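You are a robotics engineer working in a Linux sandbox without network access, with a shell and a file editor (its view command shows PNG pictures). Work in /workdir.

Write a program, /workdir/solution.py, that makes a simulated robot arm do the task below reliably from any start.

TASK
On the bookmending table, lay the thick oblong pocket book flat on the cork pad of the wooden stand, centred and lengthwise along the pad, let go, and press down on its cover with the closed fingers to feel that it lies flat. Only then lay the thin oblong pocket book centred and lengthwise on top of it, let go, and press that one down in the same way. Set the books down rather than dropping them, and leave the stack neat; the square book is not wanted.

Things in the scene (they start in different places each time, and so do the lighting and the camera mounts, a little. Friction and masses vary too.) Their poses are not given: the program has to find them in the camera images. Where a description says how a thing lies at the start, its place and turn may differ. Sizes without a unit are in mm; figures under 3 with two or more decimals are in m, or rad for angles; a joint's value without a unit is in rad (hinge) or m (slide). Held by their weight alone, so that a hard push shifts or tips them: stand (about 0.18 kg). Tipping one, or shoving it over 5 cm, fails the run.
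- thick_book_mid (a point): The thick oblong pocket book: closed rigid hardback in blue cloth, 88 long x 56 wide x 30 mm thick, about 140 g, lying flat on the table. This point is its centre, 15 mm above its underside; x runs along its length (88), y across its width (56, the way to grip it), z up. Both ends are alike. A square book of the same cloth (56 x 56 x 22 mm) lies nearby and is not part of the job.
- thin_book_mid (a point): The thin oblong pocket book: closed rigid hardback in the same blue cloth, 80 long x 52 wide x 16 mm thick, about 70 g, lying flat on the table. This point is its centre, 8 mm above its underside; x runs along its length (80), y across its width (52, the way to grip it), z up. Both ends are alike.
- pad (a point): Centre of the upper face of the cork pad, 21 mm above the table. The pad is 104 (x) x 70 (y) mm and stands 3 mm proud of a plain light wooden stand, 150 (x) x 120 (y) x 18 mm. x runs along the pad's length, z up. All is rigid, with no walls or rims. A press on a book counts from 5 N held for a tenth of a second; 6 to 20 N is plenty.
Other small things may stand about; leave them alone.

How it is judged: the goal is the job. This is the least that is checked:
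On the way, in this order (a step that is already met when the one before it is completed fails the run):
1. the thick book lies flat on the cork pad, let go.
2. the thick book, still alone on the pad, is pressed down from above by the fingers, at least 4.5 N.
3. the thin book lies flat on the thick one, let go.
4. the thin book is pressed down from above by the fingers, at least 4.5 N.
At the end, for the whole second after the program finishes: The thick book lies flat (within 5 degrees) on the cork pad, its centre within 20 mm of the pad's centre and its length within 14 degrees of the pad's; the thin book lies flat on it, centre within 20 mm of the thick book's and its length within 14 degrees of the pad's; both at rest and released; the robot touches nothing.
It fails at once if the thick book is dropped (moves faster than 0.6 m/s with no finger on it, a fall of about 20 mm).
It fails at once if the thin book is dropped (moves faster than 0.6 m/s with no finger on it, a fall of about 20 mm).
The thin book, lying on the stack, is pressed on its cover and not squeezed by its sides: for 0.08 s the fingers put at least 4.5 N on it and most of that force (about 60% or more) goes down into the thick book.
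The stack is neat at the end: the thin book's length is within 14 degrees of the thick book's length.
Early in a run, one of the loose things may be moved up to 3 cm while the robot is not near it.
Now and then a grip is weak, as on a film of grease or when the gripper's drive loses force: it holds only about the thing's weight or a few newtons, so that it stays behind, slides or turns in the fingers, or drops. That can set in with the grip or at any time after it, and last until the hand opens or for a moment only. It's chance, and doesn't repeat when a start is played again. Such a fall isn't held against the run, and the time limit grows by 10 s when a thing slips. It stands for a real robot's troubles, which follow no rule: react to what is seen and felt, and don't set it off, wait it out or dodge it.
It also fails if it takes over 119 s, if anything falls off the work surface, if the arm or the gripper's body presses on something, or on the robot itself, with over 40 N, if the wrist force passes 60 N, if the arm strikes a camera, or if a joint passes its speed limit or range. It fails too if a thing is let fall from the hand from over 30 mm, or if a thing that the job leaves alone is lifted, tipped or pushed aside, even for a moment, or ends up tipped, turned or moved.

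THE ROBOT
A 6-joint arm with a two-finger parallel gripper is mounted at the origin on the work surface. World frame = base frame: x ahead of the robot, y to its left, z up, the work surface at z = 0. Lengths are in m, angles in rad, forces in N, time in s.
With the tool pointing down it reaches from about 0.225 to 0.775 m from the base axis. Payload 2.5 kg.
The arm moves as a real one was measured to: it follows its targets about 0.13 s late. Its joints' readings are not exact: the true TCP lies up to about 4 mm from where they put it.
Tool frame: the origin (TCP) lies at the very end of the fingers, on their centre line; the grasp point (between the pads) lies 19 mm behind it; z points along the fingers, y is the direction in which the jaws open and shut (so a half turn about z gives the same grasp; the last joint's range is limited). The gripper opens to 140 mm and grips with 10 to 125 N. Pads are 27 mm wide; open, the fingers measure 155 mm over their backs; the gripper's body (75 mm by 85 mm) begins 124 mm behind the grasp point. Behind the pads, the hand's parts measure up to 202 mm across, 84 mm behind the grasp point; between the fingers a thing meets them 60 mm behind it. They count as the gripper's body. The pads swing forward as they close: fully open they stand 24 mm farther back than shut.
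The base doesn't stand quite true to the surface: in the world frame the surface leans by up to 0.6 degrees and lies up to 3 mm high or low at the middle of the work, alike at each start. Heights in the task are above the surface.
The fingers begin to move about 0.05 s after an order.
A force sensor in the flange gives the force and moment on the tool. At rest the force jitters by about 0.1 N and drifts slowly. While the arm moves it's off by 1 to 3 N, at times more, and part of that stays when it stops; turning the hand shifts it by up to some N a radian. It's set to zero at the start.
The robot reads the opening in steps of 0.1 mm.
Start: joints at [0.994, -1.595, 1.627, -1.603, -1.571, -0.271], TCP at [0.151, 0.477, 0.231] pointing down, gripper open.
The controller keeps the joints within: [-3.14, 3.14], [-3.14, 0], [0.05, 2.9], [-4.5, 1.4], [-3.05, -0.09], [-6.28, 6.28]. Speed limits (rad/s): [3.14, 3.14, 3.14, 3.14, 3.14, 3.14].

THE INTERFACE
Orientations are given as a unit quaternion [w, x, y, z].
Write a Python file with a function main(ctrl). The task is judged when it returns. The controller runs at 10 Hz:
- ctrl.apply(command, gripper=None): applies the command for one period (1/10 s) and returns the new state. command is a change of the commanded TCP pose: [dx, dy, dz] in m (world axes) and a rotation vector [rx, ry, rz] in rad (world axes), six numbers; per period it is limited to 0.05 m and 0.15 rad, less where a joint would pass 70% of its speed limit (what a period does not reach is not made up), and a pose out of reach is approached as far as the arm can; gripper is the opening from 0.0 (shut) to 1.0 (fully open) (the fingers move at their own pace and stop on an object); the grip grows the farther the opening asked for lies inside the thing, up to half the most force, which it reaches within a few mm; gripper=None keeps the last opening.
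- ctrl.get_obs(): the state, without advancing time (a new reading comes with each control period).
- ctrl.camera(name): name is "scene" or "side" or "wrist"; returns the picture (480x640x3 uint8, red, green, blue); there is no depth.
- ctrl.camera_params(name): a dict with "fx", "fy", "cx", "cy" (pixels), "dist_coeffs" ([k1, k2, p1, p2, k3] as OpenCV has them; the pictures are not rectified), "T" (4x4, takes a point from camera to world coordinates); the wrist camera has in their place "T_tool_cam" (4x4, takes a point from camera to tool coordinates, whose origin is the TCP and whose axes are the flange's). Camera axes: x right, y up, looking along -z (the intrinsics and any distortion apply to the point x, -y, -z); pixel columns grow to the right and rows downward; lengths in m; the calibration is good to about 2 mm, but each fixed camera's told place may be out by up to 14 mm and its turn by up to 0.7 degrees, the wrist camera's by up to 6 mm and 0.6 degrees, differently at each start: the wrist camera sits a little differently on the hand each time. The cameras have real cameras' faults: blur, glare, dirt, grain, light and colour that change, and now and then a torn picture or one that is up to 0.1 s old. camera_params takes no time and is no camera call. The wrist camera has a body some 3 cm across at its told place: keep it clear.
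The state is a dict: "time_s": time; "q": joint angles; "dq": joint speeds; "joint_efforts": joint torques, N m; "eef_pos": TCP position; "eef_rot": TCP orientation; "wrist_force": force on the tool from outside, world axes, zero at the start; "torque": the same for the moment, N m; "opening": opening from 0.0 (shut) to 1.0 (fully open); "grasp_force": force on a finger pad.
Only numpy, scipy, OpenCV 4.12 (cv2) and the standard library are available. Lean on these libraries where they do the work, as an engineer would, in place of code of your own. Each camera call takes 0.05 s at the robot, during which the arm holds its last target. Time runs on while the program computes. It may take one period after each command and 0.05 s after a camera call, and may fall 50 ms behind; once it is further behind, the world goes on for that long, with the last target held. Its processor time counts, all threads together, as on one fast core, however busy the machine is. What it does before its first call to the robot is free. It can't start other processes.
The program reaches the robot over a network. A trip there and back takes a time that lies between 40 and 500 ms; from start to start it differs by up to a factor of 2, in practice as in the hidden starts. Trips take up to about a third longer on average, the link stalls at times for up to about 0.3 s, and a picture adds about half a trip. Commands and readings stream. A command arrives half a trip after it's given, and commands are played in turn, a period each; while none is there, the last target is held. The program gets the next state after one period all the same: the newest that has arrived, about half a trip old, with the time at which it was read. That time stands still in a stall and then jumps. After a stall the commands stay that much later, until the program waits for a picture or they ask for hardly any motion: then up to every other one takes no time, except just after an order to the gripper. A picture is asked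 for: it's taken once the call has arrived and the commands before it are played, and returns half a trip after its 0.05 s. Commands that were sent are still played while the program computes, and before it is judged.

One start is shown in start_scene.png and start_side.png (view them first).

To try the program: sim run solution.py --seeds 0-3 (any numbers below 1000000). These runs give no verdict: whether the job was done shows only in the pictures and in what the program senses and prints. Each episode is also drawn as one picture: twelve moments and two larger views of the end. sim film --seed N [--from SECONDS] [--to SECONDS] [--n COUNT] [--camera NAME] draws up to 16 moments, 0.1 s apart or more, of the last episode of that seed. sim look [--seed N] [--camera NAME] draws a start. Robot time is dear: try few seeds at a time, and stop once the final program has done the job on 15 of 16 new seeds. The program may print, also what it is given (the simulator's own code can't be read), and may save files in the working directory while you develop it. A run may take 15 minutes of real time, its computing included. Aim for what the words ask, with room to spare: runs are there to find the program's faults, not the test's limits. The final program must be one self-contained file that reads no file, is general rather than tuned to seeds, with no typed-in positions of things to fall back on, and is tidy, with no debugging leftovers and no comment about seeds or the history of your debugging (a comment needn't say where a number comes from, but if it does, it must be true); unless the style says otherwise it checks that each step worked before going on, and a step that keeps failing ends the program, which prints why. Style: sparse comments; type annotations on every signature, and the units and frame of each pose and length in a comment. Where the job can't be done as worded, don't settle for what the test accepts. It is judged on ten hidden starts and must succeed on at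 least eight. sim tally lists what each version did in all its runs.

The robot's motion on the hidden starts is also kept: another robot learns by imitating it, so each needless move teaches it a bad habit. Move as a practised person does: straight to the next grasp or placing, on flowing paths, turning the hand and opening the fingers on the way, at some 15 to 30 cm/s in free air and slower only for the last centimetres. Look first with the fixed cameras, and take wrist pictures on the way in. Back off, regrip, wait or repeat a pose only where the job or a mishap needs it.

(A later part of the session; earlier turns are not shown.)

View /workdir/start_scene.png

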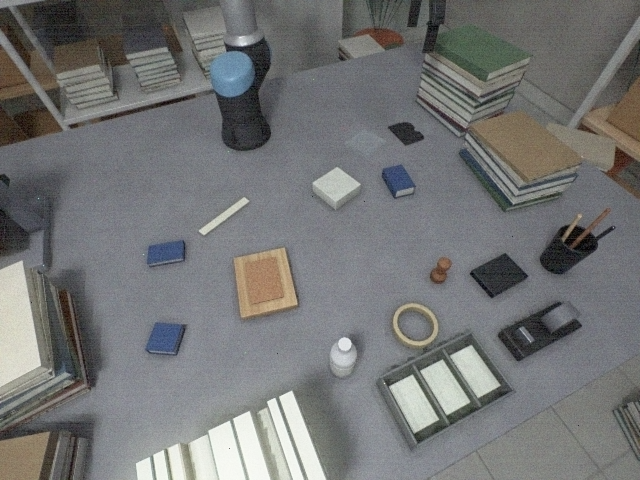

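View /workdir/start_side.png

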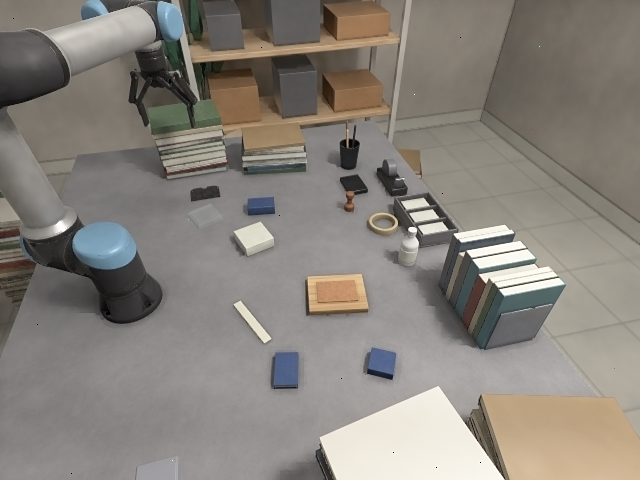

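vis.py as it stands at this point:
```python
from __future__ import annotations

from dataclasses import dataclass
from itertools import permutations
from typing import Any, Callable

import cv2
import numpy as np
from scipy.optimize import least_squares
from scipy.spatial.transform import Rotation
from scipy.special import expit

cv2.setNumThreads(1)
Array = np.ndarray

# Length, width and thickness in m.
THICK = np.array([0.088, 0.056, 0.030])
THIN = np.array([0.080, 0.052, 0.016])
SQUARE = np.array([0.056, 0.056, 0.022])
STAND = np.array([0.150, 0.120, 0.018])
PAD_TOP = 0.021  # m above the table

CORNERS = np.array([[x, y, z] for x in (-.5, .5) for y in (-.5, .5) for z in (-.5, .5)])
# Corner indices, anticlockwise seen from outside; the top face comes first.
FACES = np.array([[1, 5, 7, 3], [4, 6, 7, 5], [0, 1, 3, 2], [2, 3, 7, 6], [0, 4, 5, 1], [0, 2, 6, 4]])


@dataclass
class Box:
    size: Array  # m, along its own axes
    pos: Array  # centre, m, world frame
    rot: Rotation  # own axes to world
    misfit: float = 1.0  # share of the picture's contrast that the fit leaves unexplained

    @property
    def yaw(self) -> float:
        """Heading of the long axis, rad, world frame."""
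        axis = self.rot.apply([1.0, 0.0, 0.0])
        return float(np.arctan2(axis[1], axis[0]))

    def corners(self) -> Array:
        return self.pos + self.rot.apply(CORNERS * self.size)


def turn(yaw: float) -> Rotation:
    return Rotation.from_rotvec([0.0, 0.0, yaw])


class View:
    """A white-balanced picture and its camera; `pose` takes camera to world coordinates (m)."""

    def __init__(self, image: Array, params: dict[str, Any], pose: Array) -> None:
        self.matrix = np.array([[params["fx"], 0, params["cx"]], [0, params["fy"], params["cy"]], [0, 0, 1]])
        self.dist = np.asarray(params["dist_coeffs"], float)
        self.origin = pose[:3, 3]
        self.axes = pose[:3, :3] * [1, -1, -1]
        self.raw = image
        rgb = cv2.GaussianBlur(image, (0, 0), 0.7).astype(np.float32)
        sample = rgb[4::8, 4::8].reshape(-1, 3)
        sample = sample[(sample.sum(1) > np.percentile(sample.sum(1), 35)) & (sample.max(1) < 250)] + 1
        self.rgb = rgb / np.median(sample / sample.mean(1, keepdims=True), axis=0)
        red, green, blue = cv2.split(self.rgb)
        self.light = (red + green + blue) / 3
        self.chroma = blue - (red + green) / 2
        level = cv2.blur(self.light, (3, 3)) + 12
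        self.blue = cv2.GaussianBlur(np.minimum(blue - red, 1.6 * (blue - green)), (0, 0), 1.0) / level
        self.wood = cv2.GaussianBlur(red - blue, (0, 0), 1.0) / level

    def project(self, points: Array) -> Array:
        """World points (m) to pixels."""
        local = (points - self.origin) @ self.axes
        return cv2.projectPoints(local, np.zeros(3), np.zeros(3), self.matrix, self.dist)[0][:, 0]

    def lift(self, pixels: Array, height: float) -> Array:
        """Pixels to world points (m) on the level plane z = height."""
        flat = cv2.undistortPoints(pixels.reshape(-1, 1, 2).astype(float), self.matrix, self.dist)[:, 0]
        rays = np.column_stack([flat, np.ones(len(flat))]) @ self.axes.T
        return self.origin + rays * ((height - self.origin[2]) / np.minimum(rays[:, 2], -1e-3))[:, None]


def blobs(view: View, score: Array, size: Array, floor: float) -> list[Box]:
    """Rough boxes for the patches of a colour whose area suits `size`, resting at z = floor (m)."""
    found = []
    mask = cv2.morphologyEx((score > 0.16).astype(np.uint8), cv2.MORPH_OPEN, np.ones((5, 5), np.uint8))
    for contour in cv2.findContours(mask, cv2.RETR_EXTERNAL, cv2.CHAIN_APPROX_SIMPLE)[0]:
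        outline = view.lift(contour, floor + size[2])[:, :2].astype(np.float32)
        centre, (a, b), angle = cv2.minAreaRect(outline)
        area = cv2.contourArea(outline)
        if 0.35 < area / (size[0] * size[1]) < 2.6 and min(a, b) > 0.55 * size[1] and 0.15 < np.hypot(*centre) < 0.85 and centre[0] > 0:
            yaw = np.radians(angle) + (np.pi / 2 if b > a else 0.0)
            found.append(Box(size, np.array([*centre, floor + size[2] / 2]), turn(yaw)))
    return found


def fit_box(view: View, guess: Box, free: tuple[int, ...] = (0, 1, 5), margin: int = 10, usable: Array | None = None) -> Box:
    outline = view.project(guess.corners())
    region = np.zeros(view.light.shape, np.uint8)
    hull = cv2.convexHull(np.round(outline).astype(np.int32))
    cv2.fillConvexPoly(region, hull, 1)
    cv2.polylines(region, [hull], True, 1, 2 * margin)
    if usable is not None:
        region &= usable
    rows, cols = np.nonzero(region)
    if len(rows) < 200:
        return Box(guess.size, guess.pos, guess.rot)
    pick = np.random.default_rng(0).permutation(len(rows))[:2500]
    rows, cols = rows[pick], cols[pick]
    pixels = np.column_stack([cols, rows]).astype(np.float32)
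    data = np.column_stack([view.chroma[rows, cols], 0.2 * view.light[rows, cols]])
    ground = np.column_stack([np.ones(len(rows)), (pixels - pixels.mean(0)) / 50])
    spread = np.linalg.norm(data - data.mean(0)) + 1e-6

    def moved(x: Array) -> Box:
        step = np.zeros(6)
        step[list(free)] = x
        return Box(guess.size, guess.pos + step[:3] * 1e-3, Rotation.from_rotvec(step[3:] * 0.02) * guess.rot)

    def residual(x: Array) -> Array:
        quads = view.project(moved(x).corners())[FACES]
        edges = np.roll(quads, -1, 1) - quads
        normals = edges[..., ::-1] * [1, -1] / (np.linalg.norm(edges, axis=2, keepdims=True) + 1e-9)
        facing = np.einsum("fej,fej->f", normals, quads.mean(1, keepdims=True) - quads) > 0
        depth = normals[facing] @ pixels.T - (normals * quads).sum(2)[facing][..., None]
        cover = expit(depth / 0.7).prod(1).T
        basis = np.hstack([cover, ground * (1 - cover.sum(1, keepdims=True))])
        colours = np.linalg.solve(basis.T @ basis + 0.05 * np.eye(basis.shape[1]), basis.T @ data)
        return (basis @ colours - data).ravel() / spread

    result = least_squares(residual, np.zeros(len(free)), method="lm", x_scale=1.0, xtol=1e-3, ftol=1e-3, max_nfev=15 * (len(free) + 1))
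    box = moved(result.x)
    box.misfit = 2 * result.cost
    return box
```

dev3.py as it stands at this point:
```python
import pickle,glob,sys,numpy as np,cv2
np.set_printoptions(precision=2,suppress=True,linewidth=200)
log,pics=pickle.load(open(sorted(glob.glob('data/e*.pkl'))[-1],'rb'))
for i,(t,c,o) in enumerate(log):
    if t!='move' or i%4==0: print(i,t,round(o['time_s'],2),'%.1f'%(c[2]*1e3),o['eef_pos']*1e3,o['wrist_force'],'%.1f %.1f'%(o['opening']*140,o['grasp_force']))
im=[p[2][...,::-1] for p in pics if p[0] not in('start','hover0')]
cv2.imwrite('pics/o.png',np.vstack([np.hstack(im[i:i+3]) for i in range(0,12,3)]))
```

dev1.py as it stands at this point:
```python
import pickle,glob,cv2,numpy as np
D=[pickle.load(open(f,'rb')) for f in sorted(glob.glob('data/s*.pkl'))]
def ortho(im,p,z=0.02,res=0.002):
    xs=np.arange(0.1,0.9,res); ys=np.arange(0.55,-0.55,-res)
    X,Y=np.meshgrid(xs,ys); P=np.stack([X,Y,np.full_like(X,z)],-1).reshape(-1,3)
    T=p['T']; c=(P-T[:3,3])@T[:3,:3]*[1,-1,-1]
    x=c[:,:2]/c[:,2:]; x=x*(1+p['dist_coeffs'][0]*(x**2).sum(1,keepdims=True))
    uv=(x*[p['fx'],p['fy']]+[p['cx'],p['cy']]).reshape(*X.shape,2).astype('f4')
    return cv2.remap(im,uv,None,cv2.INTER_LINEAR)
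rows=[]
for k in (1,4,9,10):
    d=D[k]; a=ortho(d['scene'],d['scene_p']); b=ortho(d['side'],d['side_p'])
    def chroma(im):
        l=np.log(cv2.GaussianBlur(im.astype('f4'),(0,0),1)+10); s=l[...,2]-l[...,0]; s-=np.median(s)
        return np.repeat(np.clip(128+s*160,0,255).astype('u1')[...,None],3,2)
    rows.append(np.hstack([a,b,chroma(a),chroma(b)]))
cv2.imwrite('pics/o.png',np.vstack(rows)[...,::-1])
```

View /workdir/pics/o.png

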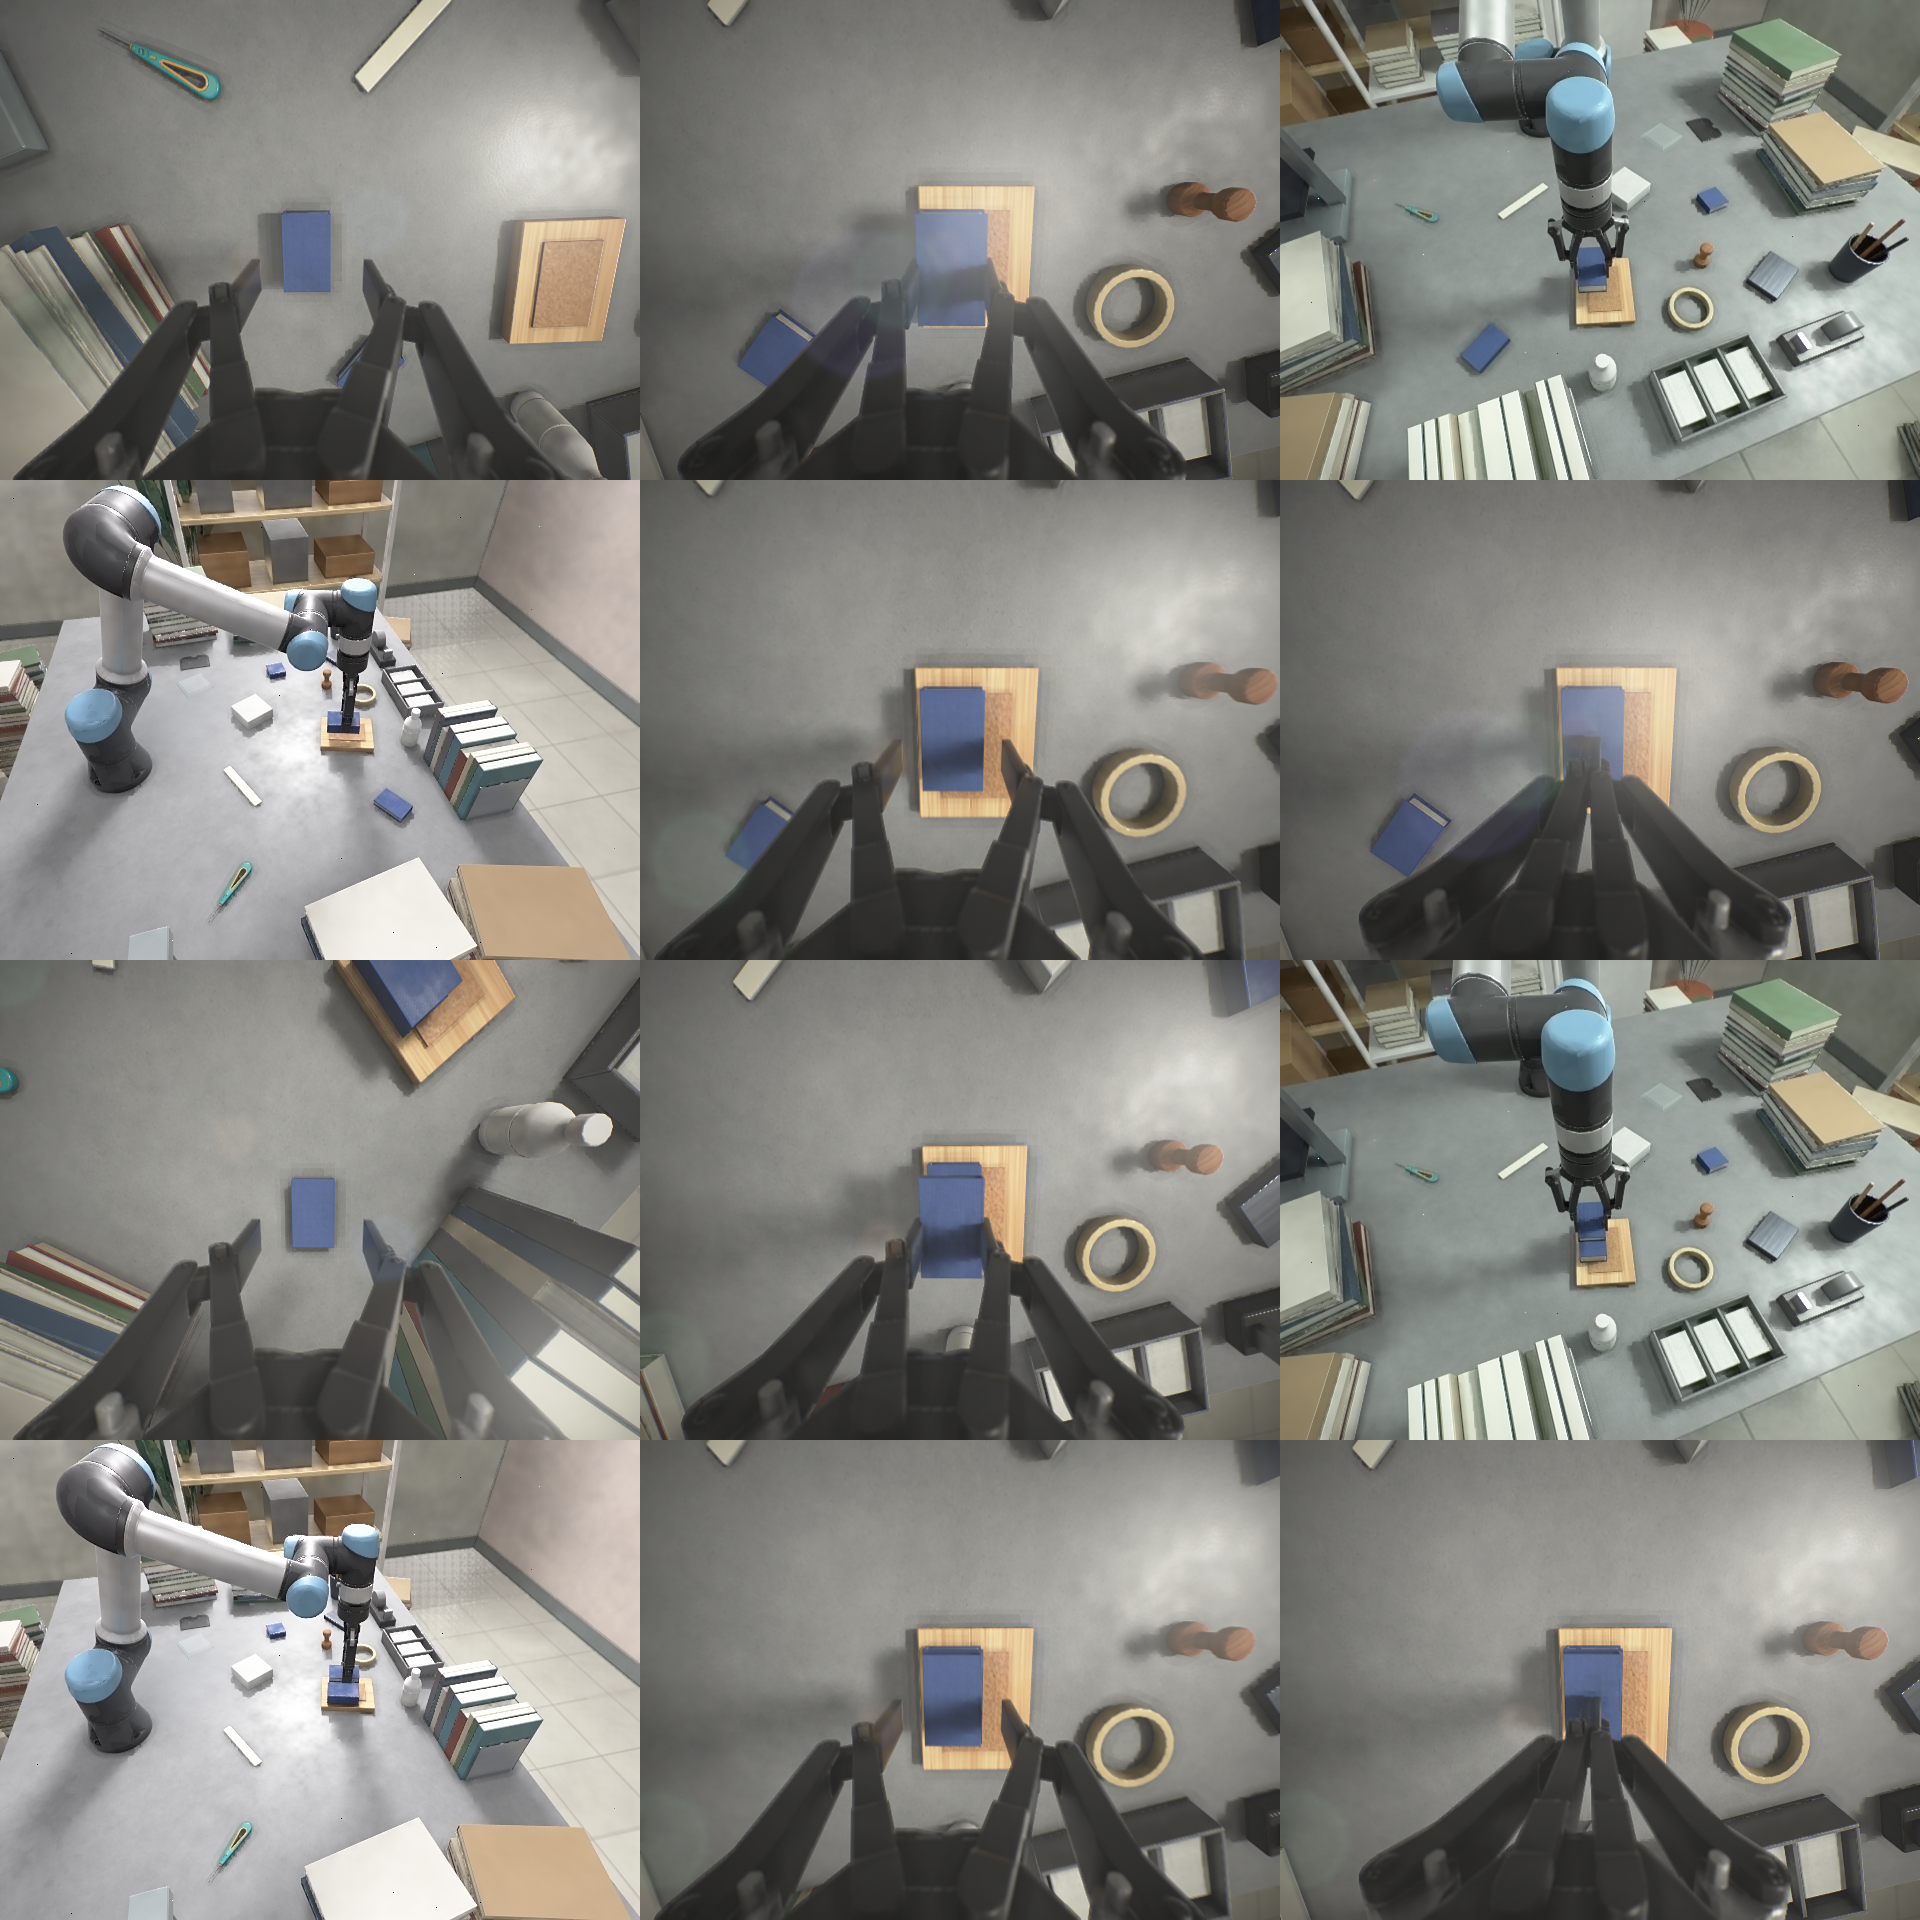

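```bash
cd /workdir; python3 - <<'E'
s=open('vis.py').read()
s=s[:s.index('def fit_box')]+'''def coverage(view: View, box: Box, pixels: Array, blur: float) -> Array:
    """How much of each pixel (row) is covered by each face (column) turned to the camera."""
    quads = view.project(box.corners())[FACES]
    edges = np.roll(quads, -1, 1) - quads
    normals = edges[..., ::-1] * [1, -1] / (np.linalg.norm(edges, axis=2, keepdims=True) + 1e-9)
    facing = np.einsum("fej,fej->f", normals, quads.mean(1, keepdims=True) - quads) > 0
    depth = normals[facing] @ pixels.T - (normals * quads).sum(2)[facing][..., None]
    inside = expit(depth / blur).prod(1)
    hull = cv2.convexHull(quads.reshape(-1, 2).astype(np.float32), returnPoints=False)[:, 0]
    rim = quads.reshape(-1, 2)[hull]
    along = np.roll(rim, -1, 0) - rim
    inward = along[:, ::-1] * [-1, 1] / (np.linalg.norm(along, axis=1, keepdims=True) + 1e-9)
    whole = expit((inward @ pixels.T - (inward * rim).sum(1)[:, None]).min(0) / blur)
    return (inside * whole / (inside.sum(0) + 1e-9)).T


def silhouette(view: View, box: Box, margin: int) -> Array:
    mask = np.zeros(view.light.shape, np.uint8)
    hull = cv2.convexHull(np.round(view.project(box.corners())).astype(np.int32))
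    cv2.fillConvexPoly(mask, hull, 1)
    cv2.polylines(mask, [hull], True, 1, 2 * margin)
    return mask > 0


def fit_box(view: View, guess: Box, free: tuple[int, ...] = (0, 1, 5), margin: int = 10, blur: float = 0.7,
            behind: tuple[Box, ...] = (), hidden: Array | None = None) -> Box:
    region = silhouette(view, guess, margin)
    rows, cols = np.nonzero(region if hidden is None else region & ~hidden)
    if len(rows) < 200:
        return Box(guess.size, guess.pos, guess.rot)
    pick = np.random.default_rng(0).permutation(len(rows))[:3500]
    rows, cols = rows[pick], cols[pick]
    pixels = np.column_stack([cols, rows]).astype(float)
    data = np.column_stack([view.chroma[rows, cols], LW * view.light[rows, cols]])
    spread = np.linalg.norm(data - data.mean(0)) + 1e-6
    slopes = (pixels - pixels.mean(0)) / 50
    ground = np.column_stack([np.ones(len(rows)), slopes])
    for other in behind:
        cover = coverage(view, other, pixels, blur).sum(1, keepdims=True)
        ground = np.hstack([cover, ground * (1 - cover)])

    def moved(x: Array) -> Box:
        step = np.zeros(6)
        step[list(free)] = x - 100
        return Box(guess.size, guess.pos + step[:3] * 1e-3, guess.rot * Rotation.from_rotvec(step[3:] * 0.02))

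    def residual(x: Array) -> Array:
        cover = coverage(view, moved(x), pixels, blur)
        whole = cover.sum(1, keepdims=True)
        basis = np.hstack([cover, ground * (1 - whole)])
        colours = np.linalg.solve(basis.T @ basis + 0.05 * np.eye(basis.shape[1]), basis.T @ data)
        return (basis @ colours - data).ravel() / spread

    result = least_squares(residual, np.full(len(free),100.), method="lm", diff_step=1e-3, x_scale=1.0, xtol=2e-4, ftol=1e-3, max_nfev=15 * (len(free) + 1))
    box = moved(result.x)
    box.misfit = 2 * result.cost
    return box
LW=0.2
'''
open('vis.py','w').write(s)
E
cat > dev4.py <<'E'
import pickle,glob,time,vis,sys
from vis import *
np.set_printoptions(precision=1,suppress=True,linewidth=200)
log,pics=pickle.load(open(sorted(glob.glob('data/e*.pkl'))[-1],'rb'))
def sh(t,b): print('  ',t,b.pos*1e3,b.rot.as_euler('xyz',degrees=True),round(b.misfit,3))
for lw in (0.2,0.5):
 vis.LW=lw; i=-1
 for tag,n,im,p,T,o in pics:
    if n!='wrist' or tag=='shut': continue
    v=View(im,p,T); i+= tag=='hover0'; S=(THICK,THIN)[i]; print(tag,o['eef_pos']*1e3); t0=time.process_time()
    R=Rotation.from_quat(o['eef_rot'],scalar_first=True); a=R.apply([1,0,0]); y=np.arctan2(a[1],a[0]); P=o['eef_pos']
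    if tag.startswith('hover'):
        b=fit_box(v,Box(S,np.array([*P[:2],S[2]/2]),turn(y)),margin=30,blur=2); b=fit_box(v,b,(0,1,2,5)); sh('4',b); sh('6',fit_box(v,b,range(6)))
    else:
        g=Box(S,np.array([*P[:2],P[2]+(0.004,0.006)[i] if tag=='carry' else (.038,.061)[i]]),turn(y))
        hid=silhouette(v,g,10); hid[int(v.project((P+R.apply([.024,0,0]))[None])[0,1]):]=True
        st=fit_box(v,Box(STAND,np.array([*P[:2],.009]),turn(y)),margin=40,blur=3,hidden=hid); st=fit_box(v,st,(0,1,2,5),hidden=hid); sh('stand',st)
        beh=(st,) if i==0 else (st,thick)
        if tag=='carry': beh+=tuple(Box(np.array([.027,.03,.06]),P+R.apply([0,s*(S[1]/2+.013),-.032]),turn(y)) for s in (-1,1))
        b=fit_box(v,g,margin=16,blur=1.5,behind=beh); b=fit_box(v,b,(0,1,2,5),6,behind=beh); sh('4',b); sh('6',fit_box(v,b,range(6),6,behind=beh))
        if i==0: thick=b
    print('   t',time.process_time()-t0)
# clutter heights
d=pickle.load(open(sorted(glob.glob('data/s*.pkl'))[3],'rb'))
A,B=[View(d[n],d[n+'_p'],d[n+'_p']['T']) for n in('scene','side')]
for nm,a,b in (('stamp',(427,248),(327,192)),('bottle',(323,360),(415,231)),('box',(345,183),(252,227)),('green',(500,48),(175,106)),('row',(270,385),(465,232))):
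    zs=np.arange(0,.3,.001); e=[np.linalg.norm(A.lift(np.array(a),z)-B.lift(np.array(b),z)) for z in zs]; z=zs[np.argmin(e)]; print(nm,A.lift(np.array(a),z)*1e3,min(e))
E
OMP_NUM_THREADS=1 python3 dev4.py; tail -45 log.txt | grep press
```

```text
hover0 [ 479.1 -298.1  110. ]
   4 [ 491.7 -314.2   16.4] [  0.    0.  162.4] 0.014
   6 [ 491.7 -314.2   16.6] [  0.1  -0.5 162.4] 0.014
   t 0.05427342000000002
hover [ 479.2 -298.3  110. ]
   4 [ 489.4 -309.1   17.6] [  0.    0.  161.9] 0.018
   6 [ 489.3 -309.1   17.6] [  0.4  -0.4 161.9] 0.018
   t 0.05609544999999999
carry [607.  -38.6  75.9]
   stand [626.7 -18.1   9.5] [  0.    0.  163.4] 0.029
   4 [607.  -36.8  79.6] [  0.    0.  163.3] 0.259
   6 [606.9 -37.   79.8] [  1.1  -0.6 163.1] 0.261
   t 0.09284486999999997
placed [607.2 -38.7  65.7]
   stand [627.5 -19.   15.5] [  0.    0.  163.4] 0.021
   4 [607.8 -36.9  44.1] [  0.    0.  163.4] 0.076
   6 [607.9 -36.9  44.1] [ -0.2  -0.8 163.4] 0.069
   t 0.08086965000000002
hover0 [ 653.6 -267.7  110. ]
   4 [ 665.3 -293.8    8.9] [  0.    0.  122.2] 0.013
   6 [ 665.2 -293.6    9. ] [ -0.1   1.  122.2] 0.013
   t 0.05574189000000007
hover [ 653.9 -268.9  110. ]
   4 [ 664.3 -283.9    9. ] [  0.    0.  123.9] 0.015
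   6 [ 664.4 -284.1    9.2] [  0.2  -1.9 123.9] 0.015
   t 0.05833670000000002
carry [607.1 -38.7 105.9]
   stand [627.8 -17.9  10. ] [  0.    0.  163.9] 0.293
   4 [606.9 -36.6 112.4] [  0.    0.  163.6] 0.299
   6 [607.  -36.4 112.4] [ -1.7  -0.1 163.7] 0.289
   t 0.09893090000000004
placed [607.1 -38.7  81.9]
   stand [628.8 -19.2  14.9] [  0.    0.  163.7] 0.021
   4 [610.9 -37.7  59. ] [  0.    0.  163.6] 0.079
   6 [611.2 -37.5  61.9] [ -2.1  -6.8 163.9] 0.073
   t 0.10131235999999999
hover0 [ 479.1 -298.1  110. ]
   4 [ 491.7 -314.2   16.6] [  0.    0.  162.4] 0.046
   6 [ 491.7 -314.3   16.7] [  0.4  -0.4 162.4] 0.047
   t 0.04176480000000016
hover [ 479.2 -298.3  110. ]
   4 [ 489.5 -309.1   17.3] [  0.    0.  161.9] 0.049
   6 [ 489.5 -309.1   17.3] [  0.    0.  161.9] 0.049
   t 0.04386645000000011
carry [607.  -38.6  75.9]
   stand [627.2 -17.9   8.7] [  0.    0.  163.5] 0.048
   4 [606.9 -36.9  79.7] [  0.    0.  163.3] 0.363
   6 [607.9 -37.2  82. ] [ -0.3  -9.3 163.7] 0.355
   t 0.16855700000000007
placed [607.2 -38.7  65.7]
   stand [627.8 -18.8  14.9] [  0.    0.  163.5] 0.052
   4 [607.8 -36.9  44.2] [  0.    0.  163.4] 0.116
   6 [607.9 -36.9  44.3] [ -0.3  -0.8 163.4] 0.106
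   t 0.0895955100000001
hover0 [ 653.6 -267.7  110. ]
   4 [ 665.1 -293.4    9.8] [  0.    0.  122.2] 0.06
   6 [ 665.  -293.3    9.7] [  0.1   1.  122.2] 0.055
   t 0.054032220000000075
hover [ 653.9 -268.9  110. ]
   4 [ 664.1 -283.5   10. ] [  0.    0.  123.9] 0.06
   6 [ 664.  -283.3   10. ] [  0.2   1.7 123.9] 0.059
   t 0.049328640000000146
carry [607.1 -38.7 105.9]
   stand [628.  -17.6   9. ] [  0.   0. 164.] 0.319
   4 [606.7 -36.6 112.4] [  0.    0.  163.5] 0.352
   6 [606.7 -36.5 112.3] [ -1.2   0.3 163.5] 0.361
   t 0.09384493999999988
placed [607.1 -38.7  81.9]
   stand [629.1 -18.9  14. ] [  0.    0.  163.8] 0.051
   4 [611.5 -38.   57.7] [  0.    0.  163.4] 0.118
   6 [611.3 -37.6  62.2] [ -2.2  -7.6 163.8] 0.113
   t 0.10230063
stamp [[627.  214.2  74. ]] 0.005966709803748164
bottle [[785.1 -72.8 130. ]] 0.007293849045028188
box [[372.9 132.8  47. ]] 0.00807070654026947
green [[190.  643.9 202. ]] 0.01943041517330036
row [[ 814.3 -154.8  216. ]] 0.04767039954561804
345 press 41.03 74.5 [607.12 -38.63  75.03] [-1.13  1.9  -0.14] 0.0 0.0
346 press 41.08 74.0 [607.12 -38.65  75.04] [-0.9   1.9  -0.15] 0.0 0.0
347 press 41.23 73.5 [607.13 -38.72  75.08] [-1.02  2.   -0.09] 0.0 0.0
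348 press 41.32 73.0 [607.14 -38.69  75.05] [-1.16  1.97  0.01] 0.0 0.0
349 press 41.37 72.5 [607.16 -38.67  74.97] [-1.08  1.85 -0.11] 0.0 0.0
350 press 41.52 72.0 [607.13 -38.65  74.3 ] [-0.67  1.22 -0.2 ] 0.0 0.0
351 press 41.62 71.5 [607.11 -38.64  73.85] [-0.44  1.71 -0.34] 0.0 0.0
352 press 41.72 71.0 [607.14 -38.71  73.34] [-1.04  1.66  0.02] 0.0 0.0
353 press 41.82 70.5 [607.12 -38.68  72.82] [-1.06  1.26 -0.45] 0.0 0.0
354 press 41.92 70.0 [607.14 -38.69  72.37] [-1.11  1.82  0.23] 0.0 0.0
355 press 42.01 69.5 [607.11 -38.7   71.87] [-1.37  1.73  0.14] 0.0 0.0
356 press 42.07 69.0 [607.13 -38.62  71.58] [-1.14  2.25  0.27] 0.0 0.0
357 press 42.23 68.5 [607.15 -38.67  70.83] [-0.91  1.39  0.48] 0.0 0.0
358 press 42.32 68.0 [607.11 -38.7   70.32] [-1.11  1.33  0.98] 0.0 0.0
359 press 42.42 67.5 [607.19 -38.73  69.97] [-2.51  1.9   6.23] 0.0 2.7
360 press 42.52 67.5 [607.38 -38.73  69.89] [-3.44  2.02 10.99] 0.0 5.0
361 press 42.63 67.5 [607.51 -38.81  69.71] [-4.89  2.09 16.23] 0.0 7.5
362 press 42.73 67.5 [607.67 -38.82  69.61] [-6.65  2.59 20.92] 0.0 9.9
363 press 42.83 67.5 [607.93 -38.93  69.53] [-6.67  2.68 23.6 ] 0.0 11.3
364 press 42.92 67.5 [607.97 -38.92  69.46] [-7.23  2.39 24.44] 0.0 11.8
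365 press 43.02 67.5 [608.01 -38.91  69.5 ] [-7.21  2.32 24.66] 0.0 11.8
366 press 43.08 67.5 [608.02 -38.93  69.48] [-7.23  2.29 24.7 ] 0.0 11.8
367 press 43.23 67.5 [607.99 -38.93  69.46] [-7.1   2.22 24.48] 0.0 11.8
```

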